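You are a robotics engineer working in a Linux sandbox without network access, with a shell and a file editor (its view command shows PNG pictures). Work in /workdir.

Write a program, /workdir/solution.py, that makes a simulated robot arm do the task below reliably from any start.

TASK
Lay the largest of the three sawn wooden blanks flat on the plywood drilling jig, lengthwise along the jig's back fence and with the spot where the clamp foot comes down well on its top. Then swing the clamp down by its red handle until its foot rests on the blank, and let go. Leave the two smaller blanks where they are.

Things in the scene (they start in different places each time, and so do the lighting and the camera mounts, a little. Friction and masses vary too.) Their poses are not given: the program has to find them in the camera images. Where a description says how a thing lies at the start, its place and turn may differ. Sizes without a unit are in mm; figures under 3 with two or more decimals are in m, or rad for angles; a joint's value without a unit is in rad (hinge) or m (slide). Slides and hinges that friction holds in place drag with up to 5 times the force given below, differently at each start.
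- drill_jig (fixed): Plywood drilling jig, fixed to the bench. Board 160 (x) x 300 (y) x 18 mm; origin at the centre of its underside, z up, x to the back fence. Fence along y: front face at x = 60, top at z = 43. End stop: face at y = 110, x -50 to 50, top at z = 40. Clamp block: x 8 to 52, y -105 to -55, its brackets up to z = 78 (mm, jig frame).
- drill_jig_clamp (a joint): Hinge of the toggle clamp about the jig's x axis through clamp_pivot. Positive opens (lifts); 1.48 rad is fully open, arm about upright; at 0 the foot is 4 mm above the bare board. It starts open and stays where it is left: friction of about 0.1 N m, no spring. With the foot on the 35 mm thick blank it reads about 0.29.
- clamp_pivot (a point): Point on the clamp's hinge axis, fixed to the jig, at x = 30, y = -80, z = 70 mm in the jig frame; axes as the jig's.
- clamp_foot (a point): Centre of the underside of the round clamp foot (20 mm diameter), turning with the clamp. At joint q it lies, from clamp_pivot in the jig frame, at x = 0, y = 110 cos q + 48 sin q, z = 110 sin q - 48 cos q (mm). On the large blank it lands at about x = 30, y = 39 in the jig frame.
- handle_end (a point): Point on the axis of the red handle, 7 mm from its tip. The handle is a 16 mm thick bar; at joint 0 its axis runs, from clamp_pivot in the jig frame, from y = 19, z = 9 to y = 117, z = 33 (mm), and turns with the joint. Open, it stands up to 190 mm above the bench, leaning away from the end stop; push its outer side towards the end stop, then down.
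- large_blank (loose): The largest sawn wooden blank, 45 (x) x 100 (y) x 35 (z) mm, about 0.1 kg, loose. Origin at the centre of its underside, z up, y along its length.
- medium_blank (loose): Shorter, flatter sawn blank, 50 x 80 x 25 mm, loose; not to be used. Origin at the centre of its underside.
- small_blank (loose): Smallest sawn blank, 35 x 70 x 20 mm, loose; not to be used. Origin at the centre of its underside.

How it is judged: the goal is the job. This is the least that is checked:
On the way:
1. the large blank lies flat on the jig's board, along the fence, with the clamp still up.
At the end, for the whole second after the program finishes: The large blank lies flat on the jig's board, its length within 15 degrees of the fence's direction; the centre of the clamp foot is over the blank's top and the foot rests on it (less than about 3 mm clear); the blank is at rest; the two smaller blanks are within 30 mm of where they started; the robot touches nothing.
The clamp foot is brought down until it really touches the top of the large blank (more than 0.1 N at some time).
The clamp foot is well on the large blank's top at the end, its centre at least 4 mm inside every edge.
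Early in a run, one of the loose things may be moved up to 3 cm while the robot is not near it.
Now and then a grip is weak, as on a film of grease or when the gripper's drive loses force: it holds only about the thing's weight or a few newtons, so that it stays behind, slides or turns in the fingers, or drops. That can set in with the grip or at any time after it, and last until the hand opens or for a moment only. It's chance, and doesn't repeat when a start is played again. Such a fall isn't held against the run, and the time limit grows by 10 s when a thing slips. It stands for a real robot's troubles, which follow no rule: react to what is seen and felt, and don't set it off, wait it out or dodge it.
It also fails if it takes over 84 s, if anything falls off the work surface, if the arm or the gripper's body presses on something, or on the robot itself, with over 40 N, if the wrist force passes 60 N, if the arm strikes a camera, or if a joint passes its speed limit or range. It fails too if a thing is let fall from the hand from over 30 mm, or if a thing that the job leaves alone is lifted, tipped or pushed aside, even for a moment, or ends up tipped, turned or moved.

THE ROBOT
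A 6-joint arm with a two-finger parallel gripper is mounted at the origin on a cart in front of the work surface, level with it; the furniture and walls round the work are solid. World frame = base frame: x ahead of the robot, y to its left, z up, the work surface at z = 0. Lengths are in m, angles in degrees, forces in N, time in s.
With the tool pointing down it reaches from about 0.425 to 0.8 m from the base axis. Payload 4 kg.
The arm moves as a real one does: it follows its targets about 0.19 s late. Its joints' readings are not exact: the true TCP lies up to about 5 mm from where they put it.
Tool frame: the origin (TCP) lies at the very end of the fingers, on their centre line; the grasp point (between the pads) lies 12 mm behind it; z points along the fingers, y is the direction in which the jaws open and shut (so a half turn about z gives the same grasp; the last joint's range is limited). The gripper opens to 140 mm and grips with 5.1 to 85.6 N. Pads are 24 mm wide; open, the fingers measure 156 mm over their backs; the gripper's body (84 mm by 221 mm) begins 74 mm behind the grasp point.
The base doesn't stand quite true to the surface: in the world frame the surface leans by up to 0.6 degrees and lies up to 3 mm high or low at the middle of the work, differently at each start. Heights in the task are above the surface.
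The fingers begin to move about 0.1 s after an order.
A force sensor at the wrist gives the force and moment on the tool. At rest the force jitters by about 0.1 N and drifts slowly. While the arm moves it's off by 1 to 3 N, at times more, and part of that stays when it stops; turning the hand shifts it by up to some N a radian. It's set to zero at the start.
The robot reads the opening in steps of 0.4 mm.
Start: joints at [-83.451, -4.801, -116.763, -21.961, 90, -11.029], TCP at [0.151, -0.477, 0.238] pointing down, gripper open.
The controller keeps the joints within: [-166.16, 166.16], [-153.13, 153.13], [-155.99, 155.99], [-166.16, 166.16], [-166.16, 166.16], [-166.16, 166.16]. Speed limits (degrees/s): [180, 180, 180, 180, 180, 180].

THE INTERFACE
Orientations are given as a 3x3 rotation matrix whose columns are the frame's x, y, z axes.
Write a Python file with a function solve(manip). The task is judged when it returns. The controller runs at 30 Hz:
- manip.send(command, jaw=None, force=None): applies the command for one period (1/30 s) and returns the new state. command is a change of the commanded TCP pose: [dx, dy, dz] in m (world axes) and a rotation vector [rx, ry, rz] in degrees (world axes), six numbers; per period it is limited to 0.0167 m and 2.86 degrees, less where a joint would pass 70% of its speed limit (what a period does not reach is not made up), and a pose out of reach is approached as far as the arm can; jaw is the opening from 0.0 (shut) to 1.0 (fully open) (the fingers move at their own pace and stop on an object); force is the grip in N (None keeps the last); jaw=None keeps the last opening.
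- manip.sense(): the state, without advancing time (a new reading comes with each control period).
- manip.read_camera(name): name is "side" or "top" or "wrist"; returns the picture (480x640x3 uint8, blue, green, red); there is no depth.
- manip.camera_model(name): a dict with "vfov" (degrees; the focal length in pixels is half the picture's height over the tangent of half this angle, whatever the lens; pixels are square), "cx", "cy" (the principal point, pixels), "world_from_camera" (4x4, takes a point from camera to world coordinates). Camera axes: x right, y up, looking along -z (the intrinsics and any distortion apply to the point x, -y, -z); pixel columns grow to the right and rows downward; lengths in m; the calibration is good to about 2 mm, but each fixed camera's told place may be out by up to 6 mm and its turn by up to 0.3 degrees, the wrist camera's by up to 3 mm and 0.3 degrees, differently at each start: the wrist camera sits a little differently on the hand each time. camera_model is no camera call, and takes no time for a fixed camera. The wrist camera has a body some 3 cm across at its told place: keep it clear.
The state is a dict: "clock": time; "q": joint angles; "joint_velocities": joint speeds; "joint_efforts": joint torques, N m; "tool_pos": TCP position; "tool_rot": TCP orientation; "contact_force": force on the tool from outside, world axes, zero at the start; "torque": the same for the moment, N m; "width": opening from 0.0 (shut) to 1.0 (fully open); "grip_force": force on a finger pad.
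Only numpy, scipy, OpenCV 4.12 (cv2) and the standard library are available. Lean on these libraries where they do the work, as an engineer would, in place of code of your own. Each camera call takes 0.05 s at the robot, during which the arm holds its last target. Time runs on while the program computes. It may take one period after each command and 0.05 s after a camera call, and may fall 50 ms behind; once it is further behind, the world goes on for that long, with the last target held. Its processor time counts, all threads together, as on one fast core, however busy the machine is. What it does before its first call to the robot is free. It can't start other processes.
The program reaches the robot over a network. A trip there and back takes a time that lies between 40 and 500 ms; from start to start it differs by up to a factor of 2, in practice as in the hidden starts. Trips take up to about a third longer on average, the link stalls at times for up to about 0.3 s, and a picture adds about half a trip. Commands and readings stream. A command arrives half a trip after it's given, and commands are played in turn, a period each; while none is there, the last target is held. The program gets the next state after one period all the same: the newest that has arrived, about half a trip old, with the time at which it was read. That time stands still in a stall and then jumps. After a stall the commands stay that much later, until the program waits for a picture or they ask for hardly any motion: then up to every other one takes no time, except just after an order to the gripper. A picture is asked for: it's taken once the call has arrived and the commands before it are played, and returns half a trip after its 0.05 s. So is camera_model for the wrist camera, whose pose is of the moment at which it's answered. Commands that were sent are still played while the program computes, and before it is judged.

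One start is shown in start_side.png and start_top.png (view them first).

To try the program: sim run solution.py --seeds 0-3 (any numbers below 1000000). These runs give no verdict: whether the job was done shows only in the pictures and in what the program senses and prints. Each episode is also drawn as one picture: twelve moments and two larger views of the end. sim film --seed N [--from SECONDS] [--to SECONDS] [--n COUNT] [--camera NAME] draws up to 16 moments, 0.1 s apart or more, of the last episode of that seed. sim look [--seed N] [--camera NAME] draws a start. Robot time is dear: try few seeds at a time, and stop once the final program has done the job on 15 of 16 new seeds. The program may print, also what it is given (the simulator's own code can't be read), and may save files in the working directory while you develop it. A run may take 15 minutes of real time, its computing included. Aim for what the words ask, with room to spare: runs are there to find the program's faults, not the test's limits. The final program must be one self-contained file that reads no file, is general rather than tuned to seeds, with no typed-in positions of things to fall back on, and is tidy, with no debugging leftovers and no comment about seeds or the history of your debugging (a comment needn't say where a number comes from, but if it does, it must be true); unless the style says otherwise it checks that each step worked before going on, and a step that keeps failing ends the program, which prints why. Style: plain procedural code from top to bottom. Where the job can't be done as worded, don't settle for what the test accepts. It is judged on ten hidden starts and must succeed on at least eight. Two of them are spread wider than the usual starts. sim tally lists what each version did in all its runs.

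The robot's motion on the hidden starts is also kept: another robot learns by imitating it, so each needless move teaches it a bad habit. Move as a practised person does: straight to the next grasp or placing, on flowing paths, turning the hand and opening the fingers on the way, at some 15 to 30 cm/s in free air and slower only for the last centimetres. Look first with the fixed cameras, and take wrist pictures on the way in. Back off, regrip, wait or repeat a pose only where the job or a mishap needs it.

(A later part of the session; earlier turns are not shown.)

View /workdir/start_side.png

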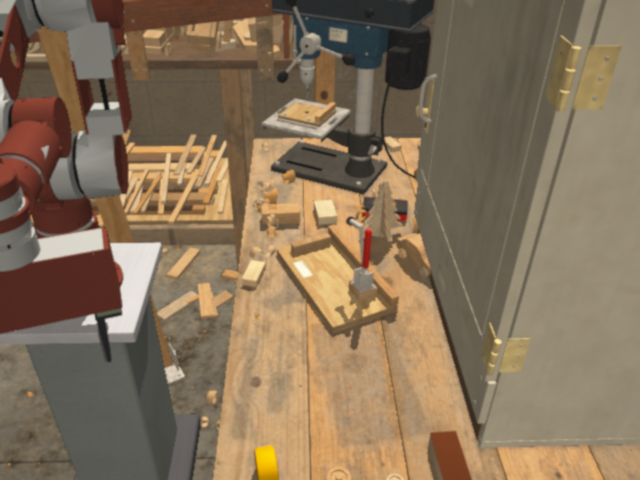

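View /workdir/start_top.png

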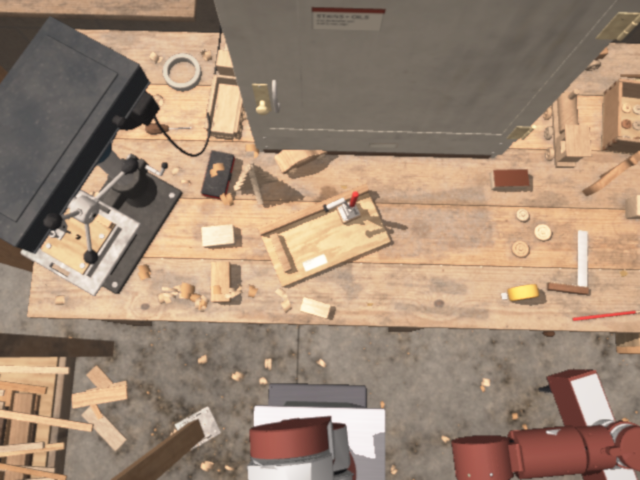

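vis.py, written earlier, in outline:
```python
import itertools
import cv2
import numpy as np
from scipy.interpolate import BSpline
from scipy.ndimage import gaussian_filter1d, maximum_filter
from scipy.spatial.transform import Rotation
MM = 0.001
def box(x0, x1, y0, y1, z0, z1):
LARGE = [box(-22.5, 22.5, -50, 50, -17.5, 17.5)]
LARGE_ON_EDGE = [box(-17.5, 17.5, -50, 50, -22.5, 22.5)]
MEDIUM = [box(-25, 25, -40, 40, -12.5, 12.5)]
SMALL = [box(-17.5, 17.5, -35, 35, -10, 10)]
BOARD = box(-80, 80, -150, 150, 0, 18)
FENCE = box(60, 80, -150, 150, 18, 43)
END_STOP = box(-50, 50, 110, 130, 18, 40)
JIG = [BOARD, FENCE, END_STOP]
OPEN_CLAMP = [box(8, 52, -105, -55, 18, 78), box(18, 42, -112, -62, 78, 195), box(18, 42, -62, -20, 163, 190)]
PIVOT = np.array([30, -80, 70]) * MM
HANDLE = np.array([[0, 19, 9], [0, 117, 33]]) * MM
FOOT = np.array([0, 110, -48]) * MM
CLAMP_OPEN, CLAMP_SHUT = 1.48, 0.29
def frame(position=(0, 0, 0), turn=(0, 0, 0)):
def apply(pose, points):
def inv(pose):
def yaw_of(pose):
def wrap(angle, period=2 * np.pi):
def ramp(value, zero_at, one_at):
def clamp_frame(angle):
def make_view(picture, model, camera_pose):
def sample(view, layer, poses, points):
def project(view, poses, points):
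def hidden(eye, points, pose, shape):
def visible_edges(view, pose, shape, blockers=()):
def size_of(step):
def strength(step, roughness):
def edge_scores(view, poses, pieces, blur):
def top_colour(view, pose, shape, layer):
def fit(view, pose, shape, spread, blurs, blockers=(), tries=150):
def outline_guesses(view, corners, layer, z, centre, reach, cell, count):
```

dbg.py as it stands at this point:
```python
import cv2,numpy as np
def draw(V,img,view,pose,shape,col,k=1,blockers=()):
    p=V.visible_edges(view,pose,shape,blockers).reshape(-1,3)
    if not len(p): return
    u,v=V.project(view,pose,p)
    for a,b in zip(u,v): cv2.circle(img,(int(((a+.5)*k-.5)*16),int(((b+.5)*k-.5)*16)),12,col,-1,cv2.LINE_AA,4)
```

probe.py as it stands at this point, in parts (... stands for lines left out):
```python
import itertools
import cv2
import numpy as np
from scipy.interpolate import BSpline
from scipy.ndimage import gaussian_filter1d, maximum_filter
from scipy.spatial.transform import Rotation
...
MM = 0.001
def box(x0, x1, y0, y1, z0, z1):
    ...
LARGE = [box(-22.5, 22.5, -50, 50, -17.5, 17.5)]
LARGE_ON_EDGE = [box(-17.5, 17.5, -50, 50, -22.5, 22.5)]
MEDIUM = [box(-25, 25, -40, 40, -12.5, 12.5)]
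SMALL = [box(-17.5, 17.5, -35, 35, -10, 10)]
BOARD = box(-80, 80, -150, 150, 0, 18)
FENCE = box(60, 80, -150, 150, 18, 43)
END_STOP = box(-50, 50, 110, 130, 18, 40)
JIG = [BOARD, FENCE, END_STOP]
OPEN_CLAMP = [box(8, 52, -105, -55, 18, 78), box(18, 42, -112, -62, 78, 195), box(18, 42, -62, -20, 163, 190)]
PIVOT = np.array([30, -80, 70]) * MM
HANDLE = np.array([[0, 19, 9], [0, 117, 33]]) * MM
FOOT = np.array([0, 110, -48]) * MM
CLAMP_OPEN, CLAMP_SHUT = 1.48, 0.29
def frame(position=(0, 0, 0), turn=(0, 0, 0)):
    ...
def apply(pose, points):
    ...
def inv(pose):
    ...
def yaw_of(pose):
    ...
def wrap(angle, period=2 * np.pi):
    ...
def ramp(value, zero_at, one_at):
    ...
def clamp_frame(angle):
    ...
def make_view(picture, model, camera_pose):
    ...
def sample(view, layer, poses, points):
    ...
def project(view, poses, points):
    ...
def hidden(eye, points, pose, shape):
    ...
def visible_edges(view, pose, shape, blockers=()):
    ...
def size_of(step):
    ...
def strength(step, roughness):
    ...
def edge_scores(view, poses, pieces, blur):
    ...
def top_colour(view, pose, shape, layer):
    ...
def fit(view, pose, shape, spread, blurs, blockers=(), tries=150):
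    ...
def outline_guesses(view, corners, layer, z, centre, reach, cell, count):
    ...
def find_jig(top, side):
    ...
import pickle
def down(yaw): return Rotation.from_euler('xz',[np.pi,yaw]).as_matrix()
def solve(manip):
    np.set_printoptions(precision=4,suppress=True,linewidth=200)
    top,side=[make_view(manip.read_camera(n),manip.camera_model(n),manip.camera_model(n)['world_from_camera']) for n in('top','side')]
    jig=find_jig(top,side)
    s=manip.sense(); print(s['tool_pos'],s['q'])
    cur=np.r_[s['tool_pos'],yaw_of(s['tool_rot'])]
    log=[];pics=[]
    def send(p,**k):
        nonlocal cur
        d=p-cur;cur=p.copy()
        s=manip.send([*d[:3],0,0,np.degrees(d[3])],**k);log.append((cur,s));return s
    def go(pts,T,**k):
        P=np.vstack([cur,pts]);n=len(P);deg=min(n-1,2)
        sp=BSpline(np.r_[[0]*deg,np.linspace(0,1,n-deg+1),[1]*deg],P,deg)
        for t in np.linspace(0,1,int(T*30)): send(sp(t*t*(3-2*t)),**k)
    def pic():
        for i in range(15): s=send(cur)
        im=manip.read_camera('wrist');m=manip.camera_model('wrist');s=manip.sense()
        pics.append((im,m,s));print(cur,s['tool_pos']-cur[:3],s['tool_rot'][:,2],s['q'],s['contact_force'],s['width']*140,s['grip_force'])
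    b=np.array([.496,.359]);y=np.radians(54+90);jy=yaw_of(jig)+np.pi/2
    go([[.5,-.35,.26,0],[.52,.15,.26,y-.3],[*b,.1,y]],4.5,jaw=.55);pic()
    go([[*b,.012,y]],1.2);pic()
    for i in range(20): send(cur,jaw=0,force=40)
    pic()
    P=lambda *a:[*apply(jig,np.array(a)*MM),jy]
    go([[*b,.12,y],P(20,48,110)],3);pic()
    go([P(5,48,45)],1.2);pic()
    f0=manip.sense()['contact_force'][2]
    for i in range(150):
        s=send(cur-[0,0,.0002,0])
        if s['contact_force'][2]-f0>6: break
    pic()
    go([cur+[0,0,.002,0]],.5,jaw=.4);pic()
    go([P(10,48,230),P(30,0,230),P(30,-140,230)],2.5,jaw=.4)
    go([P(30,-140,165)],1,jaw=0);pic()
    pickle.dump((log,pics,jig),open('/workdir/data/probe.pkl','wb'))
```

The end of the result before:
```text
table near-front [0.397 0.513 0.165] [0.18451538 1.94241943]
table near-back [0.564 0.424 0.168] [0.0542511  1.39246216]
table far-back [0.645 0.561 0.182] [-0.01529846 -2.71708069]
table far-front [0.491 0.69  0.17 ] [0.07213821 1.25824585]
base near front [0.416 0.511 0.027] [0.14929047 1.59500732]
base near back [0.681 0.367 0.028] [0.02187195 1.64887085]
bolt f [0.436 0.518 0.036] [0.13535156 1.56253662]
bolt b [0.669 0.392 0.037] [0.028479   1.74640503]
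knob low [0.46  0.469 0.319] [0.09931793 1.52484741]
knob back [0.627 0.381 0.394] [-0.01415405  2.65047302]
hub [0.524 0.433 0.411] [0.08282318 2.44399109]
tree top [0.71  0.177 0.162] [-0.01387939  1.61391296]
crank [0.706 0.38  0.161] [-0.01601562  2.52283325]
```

```bash
cd /workdir; sed -i 's/b=np.array(\[.496,.359\]);y=np.radians(54+90)/b=np.array([.548,.178]);y=np.radians(29)/; s/\[.52,.15,.26,y-.3\]/[.52,.05,.27,y-.2]/; s/cur=np.r_\[s\[.tool_pos.\],/cur=np.r_[.151,-.477,.238,/; s/go(\[\[\*b,.012,y\]\],1.2);pic()/im,m,_=pics[-1];w=make_view(im,m,m["world_from_camera"]);sc,p=max((fit(w,g,LARGE,(2,2,2,0,0,2),(3,2,2,1,1)) for g in outline_guesses(w,LARGE[0],"tan",.0175,b,.05,.0015,5)),key=lambda t:t[0]);print(sc,p);b=p[:2,3];y+=wrap(yaw_of(p)+np.pi\/2-y,np.pi);go([[*b,.07,y],[*b,.012,y]],1.2);pic()/' probe.py
sim run probe.py --seeds 3
python3 -c "
import pickle,cv2,numpy as np
np.set_printoptions(precision=1,suppress=True,linewidth=200)
log,pics,jig=pickle.load(open('data/probe.pkl','rb'));a=[p[0] for p in pics];a+=[a[0]*0]*(9-len(a))
cv2.imwrite('m.png',np.vstack([np.hstack(a[i:i+3]) for i in range(0,9,3)]))
for i,(c,s) in enumerate(log):
  if i%5==0: print(i,'%.2f'%s['clock'],c[:3]*1e3,(s['tool_pos']-c[:3])*1e3,s['contact_force'],'%.1f %.1f'%(s['width']*140,s['grip_force']))
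"
```

View /workdir/m.png

```text
seed 3: ran (28.23 s, 0.23 s of it while the program computed)
  peaks (forces smoothed over 0.04 s; joint_speed as a share of its limit): {'wrist_N': 17.96, 'joint_speed': 0.39}
  printed:
    jig 0.62 red 1.30 [0.64 0.61 0.57 0.44 0.44 0.38 0.38 0.36] [ 0.001 -0.     0.   ]
    [ 0.1509 -0.4754  0.2374] [ -83.4465   -4.801  -116.7631  -21.685    90.0024  -11.0294]
    [0.548  0.178  0.1    0.5061] [0.0001 0.0003 0.0006] [ 0.0003  0.     -1.    ] [   8.4689   23.9433 -113.0858  -47.0435   89.9997  -20.5249] [-2.5952 -0.3701 -0.3548] 77.1574825573117 0.0
    0.637664258480072 [[-0.4945 -0.8692  0.      0.5673]
     [ 0.8692 -0.4945  0.      0.1764]
     [ 0.      0.      1.      0.0135]
     [ 0.      0.      0.      1.    ]]
    [0.5673 0.1764 0.012  0.5173] [0.0002 0.0004 0.0007] [ 0.0004  0.0001 -1.    ] [   8.0447   39.9024 -109.9586  -59.8855   90.0013  -21.5935] [-2.6272 -0.7396 -0.1561] 77.1574825573117 0.0
    [0.5673 0.1764 0.012  0.5173] [0.0002 0.0003 0.0007] [ 0.0006 -0.     -1.    ] [   8.0364   39.903  -109.9716  -59.9102   89.9947  -21.596 ] [-2.4009 -0.2847  0.1592] 44.58849494518012 39.89239811897278
    [ 0.5057 -0.133   0.11    1.7843] [0.     0.0005 0.0005] [-0.      0.0001 -1.    ] [ -25.2271   14.8796 -123.9541  -48.8312   90.0045 -127.4674] [-2.4894 -2.4488 -1.3978] 44.58849494518012 39.893531799316406
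    [ 0.4911 -0.1362  0.045   1.7843] [0.0001 0.0003 0.0006] [ 0.0001 -0.0002 -1.    ] [ -26.2774   25.369  -128.4072  -63.7864   89.9914 -128.5095] [-2.6028 -2.6084 -1.291 ] 44.58849494518012 39.89296317100525
    [ 0.4911 -0.1362  0.025   1.7843] [ 0.0034 -0.0011  0.0041] [ 0.0097 -0.0045 -0.9999] [ -26.2684   29.4311 -128.153   -68.1967   90.0167 -128.5078] [-6.2206 -0.0389 17.1678] 44.58849494518012 39.9075847864151
    [ 0.4911 -0.1362  0.027   1.7843] [0.     0.0003 0.0005] [ 0.  0. -1.] [ -26.2823   29.1779 -128.3498  -67.5281   90.0032 -128.5071] [-2.3749 -2.492  -0.3035] 55.83255019222555 0.0
    [ 0.5553 -0.3146  0.165   1.7843] [0.     0.0003 0.0005] [ 0.0001 -0.     -1.    ] [ -38.1266   25.4041  -95.481   -30.8896   90.0027 -140.3548] [-2.3709 -2.3341 -0.3424] 0.38772604300156627 0.0
seed 3 drawn, picture: /workdir/pics/film_18_3.png
1 run
0 0.68 [ 151. -477.  238.] [-0.1  1.6 -0.6] [-0.1 -0.   0. ] 140.0 0.0
5 0.82 [ 156.7 -474.9  238.4] [-5.8 -0.5 -1. ] [-0.2 -0.  -0.1] 140.0 0.0
10 1.02 [ 172.8 -468.9  239.4] [-21.9  -6.5  -2. ] [-0.3 -0.1  0. ] 132.6 0.0
15 1.19 [ 197.9 -459.   241. ] [-43.3 -15.5  -3. ] [-0.6 -0.8 -0.7] 97.7 0.0
20 1.36 [ 230.1 -445.4  243. ] [-62.5 -25.2  -3.5] [-1.  -1.5  1.1] 77.9 0.0
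25 1.52 [ 267.3 -428.1  245.5] [-77.4 -33.9  -4.5] [-1.6 -1.7 -0.7] 77.2 0.0
30 1.68 [ 307.4 -407.2  248.1] [-91.  -43.9  -5.2] [ 0.4 -0.6  0.5] 77.2 0.0
35 1.86 [ 348.2 -382.8  250.9] [-93.2 -51.2  -4.9] [-0.7 -1.8  0.3] 77.2 0.0
40 2.02 [ 387.7 -354.8  253.7] [-95.7 -60.7  -5.2] [-1.7  1.8  1. ] 77.2 0.0
45 2.18 [ 424.1 -323.5  256.4] [-92.1 -69.3  -5.3] [-0.8  0.6 -0.9] 77.2 0.0
50 2.33 [ 455.5 -288.8  258.9] [-92.  -83.5  -5.8] [0.5 0.5 0.3] 77.2 0.0
55 2.51 [ 480.7 -251.2  261.1] [-76.  -89.3  -5.1] [-2.6 -0.7 -0.3] 77.2 0.0
60 2.68 [ 498.6 -210.7  263. ] [-58.2 -95.2  -4.4] [-0.8  0.1 -1.9] 77.2 0.0
65 2.86 [ 508.4 -167.8  264.5] [-38.5 -99.9  -3.6] [-1.  -0.9 -0.2] 77.2 0.0
70 3.01 [ 511.4 -123.5  264.9] [ -22.  -108.9   -2.3] [-2.7 -0.3  0.2] 77.2 0.0
75 3.20 [514.1 -81.  261.2] [  -8.6 -103.4    3.5] [-2.3 -0.7 -0.4] 77.2 0.0
80 3.36 [517.2 -41.  253.4] [  -6.2 -101.6   12.4] [-2.5 -1.9 -1.1] 77.2 0.0
85 3.53 [520.6  -3.8 241.9] [ -6.7 -93.3  21.8] [-3.2  1.4 -0.3] 77.2 0.0
90 3.69 [524.3  30.3 227.1] [ -7.5 -88.4  30.9] [-1.3  0.5  0.5] 77.2 0.0
95 3.87 [528.1  61.1 209.9] [ -7.7 -79.   38.6] [-2.8  0.8 -0.5] 77.2 0.0
100 4.02 [531.9  88.4 191.1] [ -8.5 -74.4  45.3] [-1.3 -1.6  0.2] 77.2 0.0
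105 4.17 [535.6 112.3 171.6] [ -8.6 -67.4  49.7] [-1.5  0.3 -0.6] 77.2 0.0
110 4.35 [539.  132.5 152.6] [ -8.1 -57.   49.7] [-2.5 -1.5 -0.9] 77.2 0.0
115 4.50 [542.1 149.2 135. ] [ -7.8 -50.4  50. ] [-3.   0.5 -0.4] 77.2 0.0
120 4.63 [544.7 162.1 120.1] [ -7.6 -45.1  49.4] [-3.9  0.4 -0.1] 77.2 0.0
125 4.86 [546.6 171.3 108.7] [ -5.8 -28.7  34.9] [-2.5  0.8 -1.5] 77.2 0.0
130 5.03 [547.7 176.7 101.8] [ -4.3 -19.4  25.5] [-1.5 -0.4 -1. ] 77.2 0.0
135 5.19 [548. 178. 100.] [ -2.4 -10.1  14.2] [-2.7 -0.2  0.2] 77.2 0.0
140 5.35 [548. 178. 100.] [-0.9 -3.6  5.7] [-2.  -0.2 -0.2] 77.2 0.0
145 5.53 [548. 178. 100.] [-0.2 -0.4  1.4] [-2.6 -0.4 -0.6] 77.2 0.0
150 6.27 [548. 178. 100.] [0.1 0.4 0.6] [-2.5 -0.4 -0.3] 77.2 0.0
155 6.43 [550.1 177.8  96.6] [-2.   0.5  4. ] [-2.5 -0.4 -0.2] 77.2 0.0
160 6.60 [554.9 177.4  87. ] [-6.8  0.9 13.5] [-2.6 -0.4  0.3] 77.2 0.0
165 6.76 [560.2 177.   72. ] [-10.9   1.6  26.6] [-2.3  0.2  0.3] 77.2 0.0
170 6.95 [564.3 176.7  53.3] [-10.6   1.7  36.5] [-2.9 -0.  -0.4] 77.2 0.0
175 7.07 [566.5 176.5  33.9] [-9.2  1.4 47.3] [-2.3 -1.   0.6] 77.2 0.0
180 7.28 [567.2 176.4  18.3] [-4.   0.7 40.5] [-2.  -1.  -0.2] 77.2 0.0
185 7.46 [567.3 176.4  12. ] [-1.5  0.5 27.7] [-2.9 -0.3  0.1] 77.2 0.0
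190 7.59 [567.3 176.4  12. ] [-1.   0.3 14.3] [-3.  -0.6 -1. ] 77.2 0.0
195 7.78 [567.3 176.4  12. ] [-0.3  0.3  3.3] [-3.2 -1.2 -0.6] 77.2 0.0
200 7.94 [567.3 176.4  12. ] [0.2 0.4 1.3] [-2.9 -0.5 -0. ] 77.2 0.0
205 8.59 [567.3 176.4  12. ] [0.2 0.4 0.7] [-2.7 -0.6 -0.4] 77.2 0.0
210 8.74 [567.3 176.4  12. ] [0.2 0.3 0.6] [-2.7 -0.4 -0.3] 74.4 0.0
215 8.93 [567.3 176.4  12. ] [0.3 0.3 0.7] [-2.9 -0.4 -0.1] 44.6 39.9
220 9.09 [567.3 176.4  12. ] [0.2 0.3 0.6] [-2.8 -0.5 -0.2] 44.6 39.9
225 9.21 [567.3 176.4  12. ] [0.2 0.3 0.6] [-2.6 -0.5 -0.1] 44.6 39.9
230 9.43 [567.3 176.4  12. ] [0.2 0.3 0.6] [-2.7 -0.3  0.1] 44.6 39.9
235 9.61 [567.3 176.4  12. ] [0.2 0.3 0.6] [-2.6 -0.4  0.2] 44.6 39.9
240 10.32 [567.3 176.4  13.3] [ 0.2  0.3 -0.7] [-2.5 -0.3  0.2] 44.6 39.9
245 10.51 [567.2 176.2  18.1] [ 0.2  0.5 -5.5] [-2.4 -0.4  0.2] 44.6 39.9
250 10.64 [567.  175.   25.8] [  0.2   1.6 -13.2] [-2.7 -0.5 -0.5] 44.6 39.9
255 10.84 [566.4 172.2  35.7] [  0.1   4.3 -19.2] [-2.8  0.  -2.3] 44.6 39.9
260 10.99 [565.3 166.5  46.9] [  1.7   9.3 -23.5] [-2.3 -0.6 -1.7] 44.6 39.9
265 11.15 [563.4 157.2  58.5] [  3.1  16.6 -26.6] [-2.6 -0.7 -2.1] 44.6 39.9
270 11.33 [560.7 143.5  69.9] [  5.1  25.9 -27.3] [-3.4 -0.6 -1.4] 44.6 39.9
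275 11.51 [557.  125.   80.5] [  7.2  37.8 -28.2] [-2.7  0.4 -2. ] 44.6 39.9
280 11.64 [552.4 101.7  89.7] [ 10.5  52.8 -28. ] [-1.9 -1.2 -1.6] 44.6 39.9
285 11.84 [546.9  73.9  97.2] [ 12.4  62.3 -22.2] [-2.5  0.5 -2.6] 44.6 39.9
290 12.00 [540.7  42.6 103. ] [ 14.9  74.3 -18.3] [-2.2  0.5 -2.4] 44.6 39.9
295 12.18 [534.    8.9 107. ] [ 16.5  81.8 -13.2] [-3.2 -1.1 -0.4] 44.6 39.9
300 12.28 [527.1 -25.4 109.5] [ 19.7  97.5 -10.9] [-4.3 -0.4  0.5] 44.6 39.9
305 12.52 [520.6 -58.4 110.6] [17.5 86.  -4.4] [-2.8 -2.7 -0.7] 44.6 39.9
310 12.68 [514.7 -87.9 110.8] [16.7 81.6 -1.2] [-2.1  0.  -0.9] 44.6 39.9
315 12.83 [ 510.  -111.7  110.6] [15.3 74.9  0.8] [-3.4 -2.9 -2. ] 44.6 39.9
320 12.99 [ 506.8 -127.4  110.2] [12.3 60.4  2. ] [-2.  -1.8 -0.9] 44.6 39.9
325 13.18 [ 505.7 -133.   110. ] [ 7.  35.9  2. ] [-2.3 -2.6 -2.1] 44.6 39.9
330 13.32 [ 505.7 -133.   110. ] [ 3.1 17.1  2. ] [-3.  -3.6 -0.1] 44.6 39.9
335 13.51 [ 505.7 -133.   110. ] [-0.1  4.   1.4] [-2.3 -2.5 -2.2] 44.6 39.9
340 13.67 [ 505.7 -133.   110. ] [-0.2  1.   1.2] [-2.5 -2.6 -1.5] 44.6 39.9
345 14.34 [ 505.2 -133.1  107.6] [0.5 0.5 2.8] [-2.5 -2.2 -1.5] 44.6 39.9
350 14.51 [ 503.3 -133.5   99.3] [ 2.5  0.8 11.2] [-2.7 -2.  -1.5] 44.6 39.9
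355 14.67 [ 500.6 -134.1   87.1] [ 5.6  1.  22.3] [-2.3 -2.6 -1.1] 44.6 39.9
360 14.84 [ 497.5 -134.8   73.3] [ 6.7  1.5 28.5] [-3.1 -3.5 -1.2] 44.6 39.9
365 14.93 [ 494.5 -135.4   60.2] [ 8.   2.  35.8] [-3.4 -2.9 -1.2] 44.6 39.9
370 15.16 [ 492.2 -135.9   50.1] [ 6.7  1.7 29.6] [-1.8 -2.3  0.1] 44.6 39.9
375 15.32 [ 491.1 -136.1   45.2] [ 5.5  1.9 26.6] [-3.3 -2.1 -2.1] 44.6 39.9
380 15.48 [ 491.1 -136.2   45. ] [ 5.7  1.1 21.6] [-2.1 -2.6 -0.5] 44.6 39.9
385 15.66 [ 491.1 -136.2   45. ] [1.8 0.7 9.1] [-1.5 -2.2 -1.1] 44.6 39.9
390 15.80 [ 491.1 -136.2   45. ] [0.4 0.4 3. ] [-2.2 -2.6 -2.1] 44.6 39.9
395 16.52 [ 491.1 -136.2   44.2] [0.  0.3 1.3] [-2.7 -2.6 -1.4] 44.6 39.9
400 16.69 [ 491.1 -136.2   43.2] [0.1 0.3 2.3] [-2.7 -2.8 -1.4] 44.6 39.9
405 16.84 [ 491.1 -136.2   42.2] [0.  0.3 2.7] [-2.3 -2.2 -1.7] 44.6 39.9
410 17.02 [ 491.1 -136.2   41.2] [-0.   0.4  2.5] [-2.4 -2.5 -1.4] 44.6 39.9
415 17.19 [ 491.1 -136.2   40.2] [0.1 0.3 2.8] [-2.2 -2.2 -1.3] 44.6 39.9
420 17.37 [ 491.1 -136.2   39.2] [0.  0.3 2.7] [-2.5 -2.6 -1.4] 44.6 39.9
425 17.50 [ 491.1 -136.2   38.2] [0.  0.3 2.9] [-2.6 -2.4 -1.5] 44.6 39.9
430 17.69 [ 491.1 -136.2   37.2] [-0.   0.3  2.8] [-2.3 -2.5 -1.1] 44.6 39.9
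435 17.87 [ 491.1 -136.2   36.2] [-0.   0.3  2.7] [-2.7 -2.1 -1.5] 44.6 39.9
440 18.02 [ 491.1 -136.2   35.2] [-0.   0.3  2.8] [-2.4 -2.6 -1.3] 44.6 39.9
445 18.19 [ 491.1 -136.2   34.2] [0.  0.3 2.8] [-2.  -3.  -1.4] 44.6 39.9
450 18.33 [ 491.1 -136.2   33.2] [-0.   0.3  2.9] [-2.3 -2.2 -1. ] 44.6 39.9
455 18.51 [ 491.1 -136.2   32.2] [-0.   0.4  2.9] [-2.  -2.7 -1.2] 44.6 39.9
460 18.68 [ 491.1 -136.2   31.2] [-0.1  0.4  2.8] [-2.4 -2.4 -1.5] 44.6 39.9
465 18.86 [ 491.1 -136.2   30.2] [-0.1  0.4  2.7] [-2.4 -2.1 -1.5] 44.6 39.9
470 19.01 [ 491.1 -136.2   29.2] [-0.2  0.4  2.7] [-2.5 -2.5 -1.5] 44.6 39.9
475 19.19 [ 491.1 -136.2   28.2] [-0.2  0.4  2.7] [-2.6 -2.6 -1.5] 44.6 39.9
480 19.30 [ 491.1 -136.2   27.2] [-0.2  0.4  3.1] [-2.4 -2.5 -1.3] 44.6 39.9
485 19.53 [ 491.1 -136.2   26.2] [0.2 0.2 3.1] [-2.4 -2.6  0. ] 44.6 39.9
490 19.66 [ 491.1 -136.2   25.2] [ 0.9 -0.1  4. ] [-3.6 -2.2  4.3] 44.6 39.9
495 19.86 [ 491.1 -136.2   25. ] [ 2.  -0.4  4.1] [-4.3 -1.6  9.9] 44.6 39.9
500 20.03 [ 491.1 -136.2   25. ] [ 3.  -0.9  4.1] [-5.5 -0.6 14.9] 44.6 39.9
505 20.20 [ 491.1 -136.2   25. ] [ 3.4 -1.1  4.1] [-5.6 -0.2 16.8] 44.6 39.9
510 20.88 [ 491.1 -136.2   25.2] [ 3.4 -1.1  3.9] [-5.9 -0.1 17.4] 44.6 39.9
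515 21.05 [ 491.1 -136.2   26.2] [ 3.4 -1.1  2.9] [-5.9 -0.3 17.2] 44.6 39.9
520 21.21 [ 491.1 -136.2   27. ] [ 0.5  0.3 -1.1] [-1.6 -2.2  0.1] 55.1 0.0
525 21.39 [ 491.1 -136.2   27. ] [ 0.   0.3 -1. ] [-2.7 -2.4  0.2] 55.8 0.0
530 21.54 [ 491.1 -136.2   27. ] [0.1 0.2 0.1] [-2.9 -2.6 -0.3] 55.8 0.0
535 21.70 [ 491.1 -136.2   27. ] [0.1 0.3 0.4] [-2.4 -2.6 -0. ] 55.8 0.0
540 22.38 [ 491.2 -136.1   30.9] [-0.1  0.4 -3.4] [-2.6 -2.4 -0.1] 55.8 0.0
545 22.54 [ 491.8 -136.1   52.6] [ -0.7   0.3 -25. ] [-2.4 -2.4  0. ] 55.8 0.0
550 22.72 [ 492.9 -136.4   87.9] [ -2.8   0.9 -58. ] [-2.2 -2.6 -0.6] 55.8 0.0
555 22.89 [ 494.9 -137.5  129.8] [ -4.7   2.1 -81.3] [-3.8 -1.9 -1.2] 55.8 0.0
560 23.05 [ 497.7 -139.9  170.7] [ -6.1   3.9 -91.7] [-2.8 -2.  -0.7] 55.8 0.0
565 23.23 [ 501.5 -144.   204. ] [ -7.8   7.1 -84.8] [-1.6 -2.2 -0.1] 55.8 0.0
570 23.38 [ 506.3 -150.1  224.7] [ -9.7  11.7 -68.6] [-0.4 -3.1  0.9] 55.8 0.0
575 23.56 [ 512.  -158.4  230. ] [-12.5  16.8 -37.7] [-1.8 -1.2 -0. ] 55.8 0.0
580 23.73 [ 518.8 -173.4  230. ] [-14.5  26.2 -11.8] [-2.2 -2.5  0.8] 55.8 0.0
585 23.86 [ 526.5 -196.5  230. ] [-18.1  43.8  -2.5] [-2.1 -1.2  0.4] 55.8 0.0
590 24.06 [ 534.4 -225.1  230. ] [-18.5  57.7  -0.7] [-2.  -0.8 -0.7] 55.8 0.0
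595 24.23 [ 541.9 -255.6  230. ] [-18.3  67.2  -0.2] [-2.1 -2.   0.3] 55.8 0.0
600 24.36 [ 548.5 -283.6  230. ] [-19.   75.5  -0.5] [-2.1 -3.  -1. ] 55.8 0.0
605 24.56 [ 553.1 -304.5  230. ] [-14.7  62.8  -0.8] [-2.7 -1.9  0.5] 55.8 0.0
610 24.69 [ 555.3 -314.3  230. ] [-11.4  49.1  -1.1] [-0.8 -4.   1.2] 55.8 0.0
615 24.89 [ 555.3 -314.6  228.1] [-5.  19.6  0.2] [-2.6 -2.7  0.1] 55.8 0.0
620 25.02 [ 555.3 -314.6  217.9] [-2.3  6.8 10.3] [-1.8 -2.7  0.2] 55.8 0.0
625 25.19 [ 555.3 -314.6  202.5] [-0.4  1.5 27. ] [-2.3 -2.6  0.4] 40.7 0.0
630 25.36 [ 555.3 -314.6  186. ] [ 0.6  0.5 39.7] [-1.8 -2.8  1. ] 5.8 0.0
635 25.57 [ 555.3 -314.6  172.2] [ 0.1  0.6 36.4] [-2.3 -1.9  1.1] 0.4 0.0
640 25.70 [ 555.3 -314.6  165.2] [ 0.   0.5 30.5] [-2.6 -3.4 -0.2] 0.4 0.0
645 25.89 [ 555.3 -314.6  165. ] [-0.1  0.5 13.2] [-2.7 -2.5  0.3] 0.4 0.0
650 26.05 [ 555.3 -314.6  165. ] [-0.2  0.5  3.7] [-2.3 -2.6 -1.3] 0.4 0.0
655 26.20 [ 555.3 -314.6  165. ] [0.1 0.3 1.3] [-2.4 -2.2 -0.3] 0.4 0.0
```

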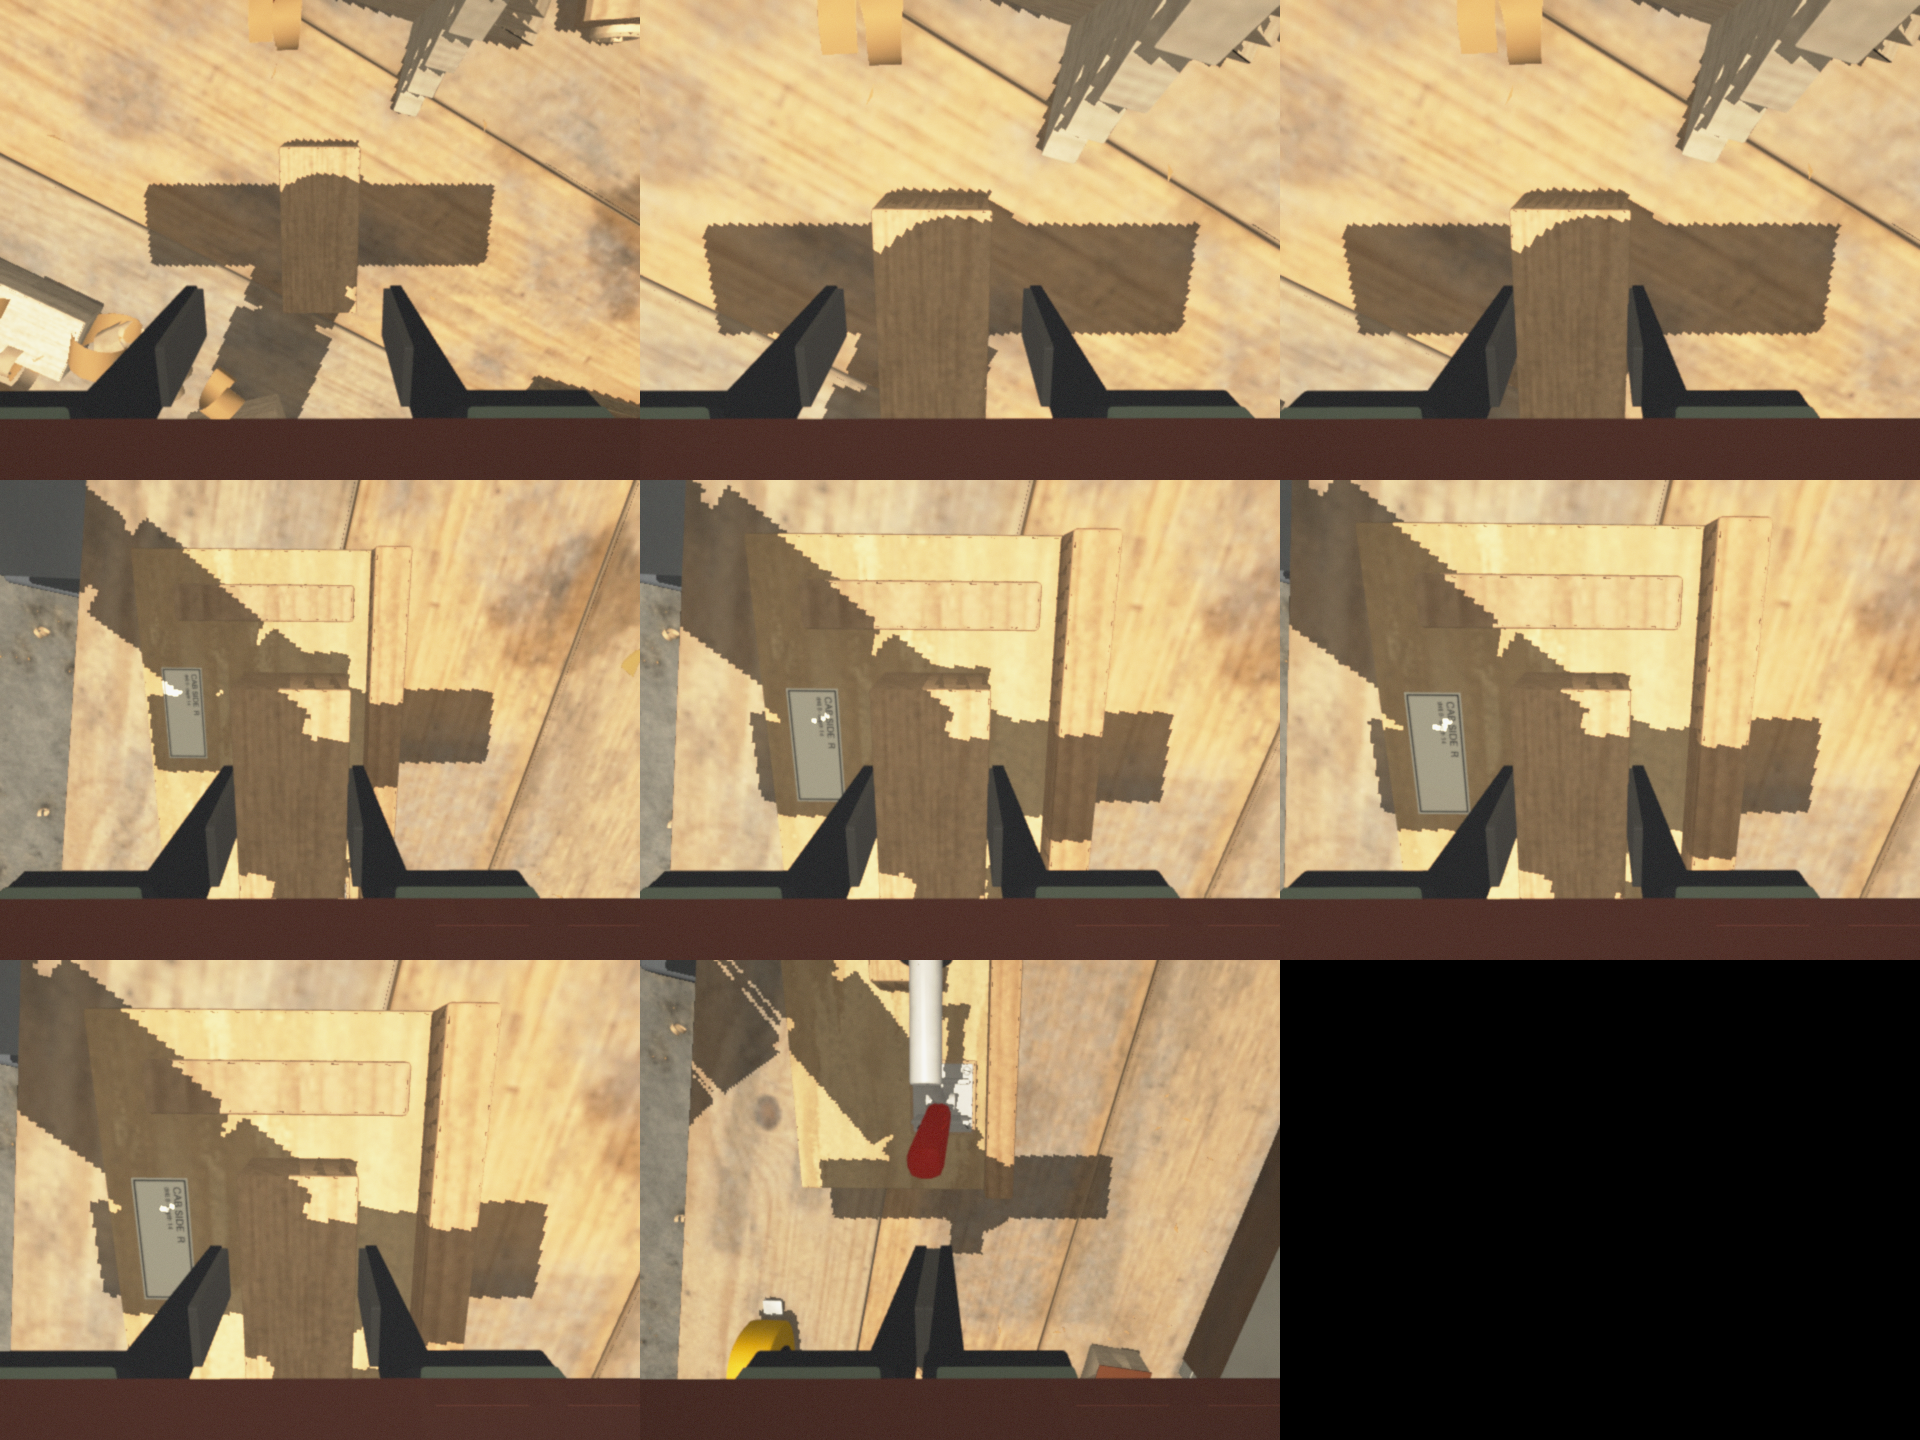

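```bash
cd /workdir; cat > t4.py <<'E'
import pickle,vis as V
from vis import *
from dbg import draw
np.set_printoptions(precision=4,suppress=True,linewidth=200)
log,pics,jig=pickle.load(open('data/probe.pkl','rb'))
def tool(s): T=np.eye(4);T[:3,:3]=s['tool_rot'];T[:3,3]=s['tool_pos'];return T
def hand(w): return [box(-13,13,w/2-1,w/2+14,-80,1),box(-13,13,-w/2-14,-w/2+1,-80,1),box(-42,42,-111,111,-160,-100),box(-16,16,-111,111,-100,-78)]
out=[];o2=[]
for i in (3,4,6):
    im,m,s=pics[i];w=make_view(im,m,m['world_from_camera']);T=tool(s)
    bl=[(T,hand(s['width']*140)+[box(-53,53,-24,24,-24,13)]),(jig,OPEN_CLAMP)]
    sc,p=fit(w,jig,JIG,(7,7,2,0,0,1),(5,4,3,2),bl,300);sc,p=fit(w,p,JIG,(1,1,2,0,0,.3),(2,2,1,1,1),bl)
    print(sc,p[:3,3],jig[:3,3],np.degrees([yaw_of(p),yaw_of(jig)]))
    if i==3:
      for z in (18,40,43):
        H=w['matrix']@p@np.array([[.00033333,0,-.1],[0,-.00033333,.17],[0,0,z*MM],[0,0,1]])
        r=cv2.warpPerspective(im,H,(640,560),flags=cv2.INTER_CUBIC|cv2.WARP_INVERSE_MAP)
        r[::30,::30]=(255,0,0);r[1::30,::30]=(255,0,0);r[::30,1::30]=(255,0,0);r[510,::3]=255;r[::3,300]=255;o2.append(r)
    im=im.copy();draw(V,im,w,p,JIG,(255,0,255),1,bl);W=s['width']*70
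    draw(V,im,w,T,[box(-12,12,W,W+7,-44,0),box(-12,12,-W-7,-W,-44,0)],(0,255,0));out.append(im)
im,m,s=pics[0];w=make_view(im,m,m['world_from_camera']);b=np.median(w['tone'].reshape(-1,3),0);print(b)
o3=[cv2.cvtColor(np.clip(128+(w['tone'][...,c]-b[c])*300,0,255).astype(np.uint8),8) for c in (1,2)]
im=im.copy();draw(V,im,w,tool(s),hand(s['width']*140),(0,255,0));o3.append(im)
cv2.imwrite('m.png',np.vstack([np.hstack(out),np.hstack(o2),np.hstack(o3)]))
out=[]
for s in range(16):
    d=pickle.load(open(f'data/c_{s}.pkl','rb'))
    top,side=[make_view(*d[n],d[n][1]['world_from_camera']) for n in('top','side')]
    def flat(v,z): return cv2.warpPerspective(v['tone'],v['matrix']@np.array([[0,-.003,.95],[-.003,0,.65],[0,0,z],[0,0,1]]),(400,210),flags=1|16)
    t=flat(top,.03);b=np.median(t[t[...,1]>.35],0)
    dark=(t[...,0]<b[0]-.3)
    ts=flat(side,.0);bs=np.median(ts[ts[...,1]>.35],0)
    t=flat(top,.1);ts=flat(side,.1)
    r=np.dstack([dark,t[...,0]<b[0]-.25,(ts[...,0]<bs[0]-.15)&(ts[...,1]<bs[1]-.05)]).astype(np.uint8)*255
    out.append(r)
cv2.imwrite('m2.png',np.vstack([np.hstack(out[i:i+4]) for i in range(0,16,4)]))
E
python3 t4.py
```

View /workdir/m.png

View /workdir/m2.png

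```text
0.6571999788284302 [ 0.4945 -0.1777 -0.0041] [ 0.4964 -0.1841  0.    ] [11.7119 12.2329]
0.6547329425811768 [ 0.4945 -0.1774 -0.0041] [ 0.4964 -0.1841  0.    ] [11.6951 12.2329]
0.6495845913887024 [ 0.4948 -0.1774 -0.0036] [ 0.4964 -0.1841  0.    ] [11.7191 12.2329]
[5.288  0.6602 0.3083]
```

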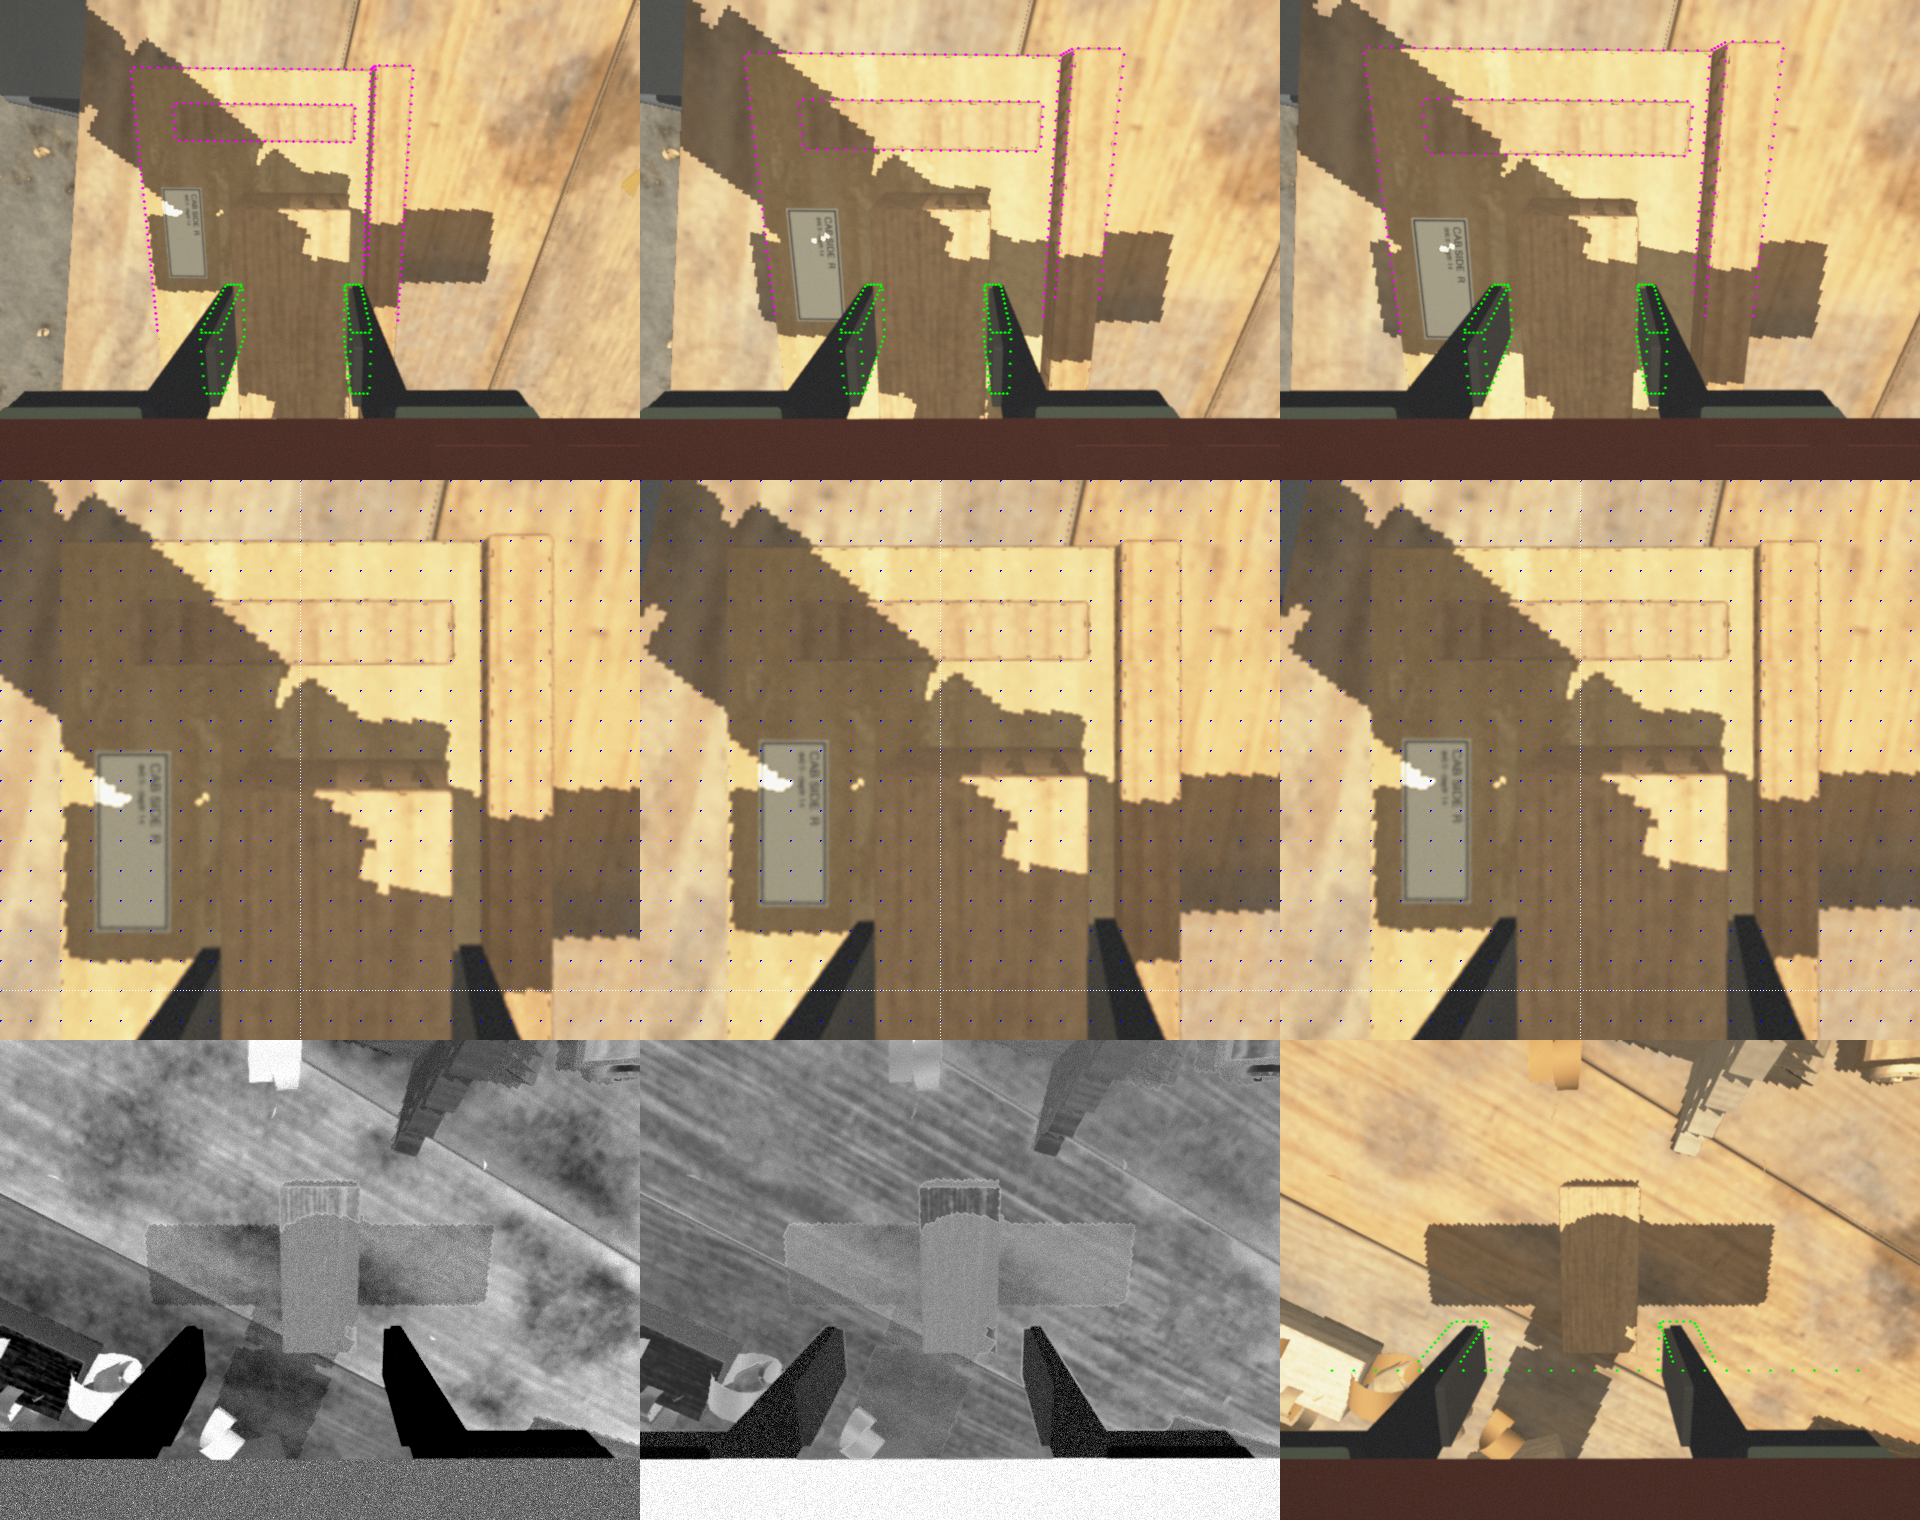

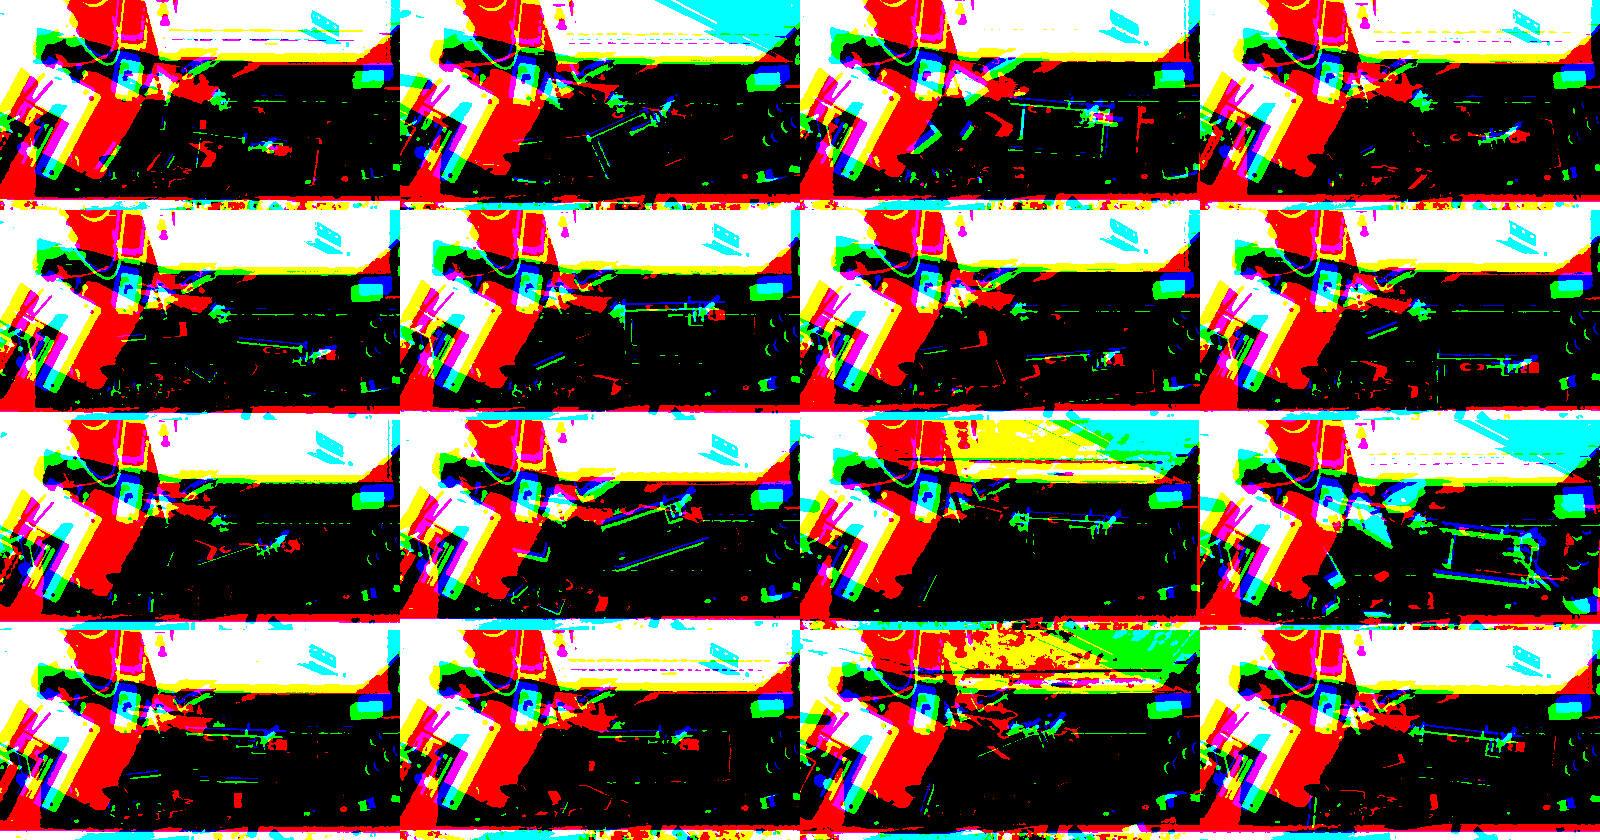

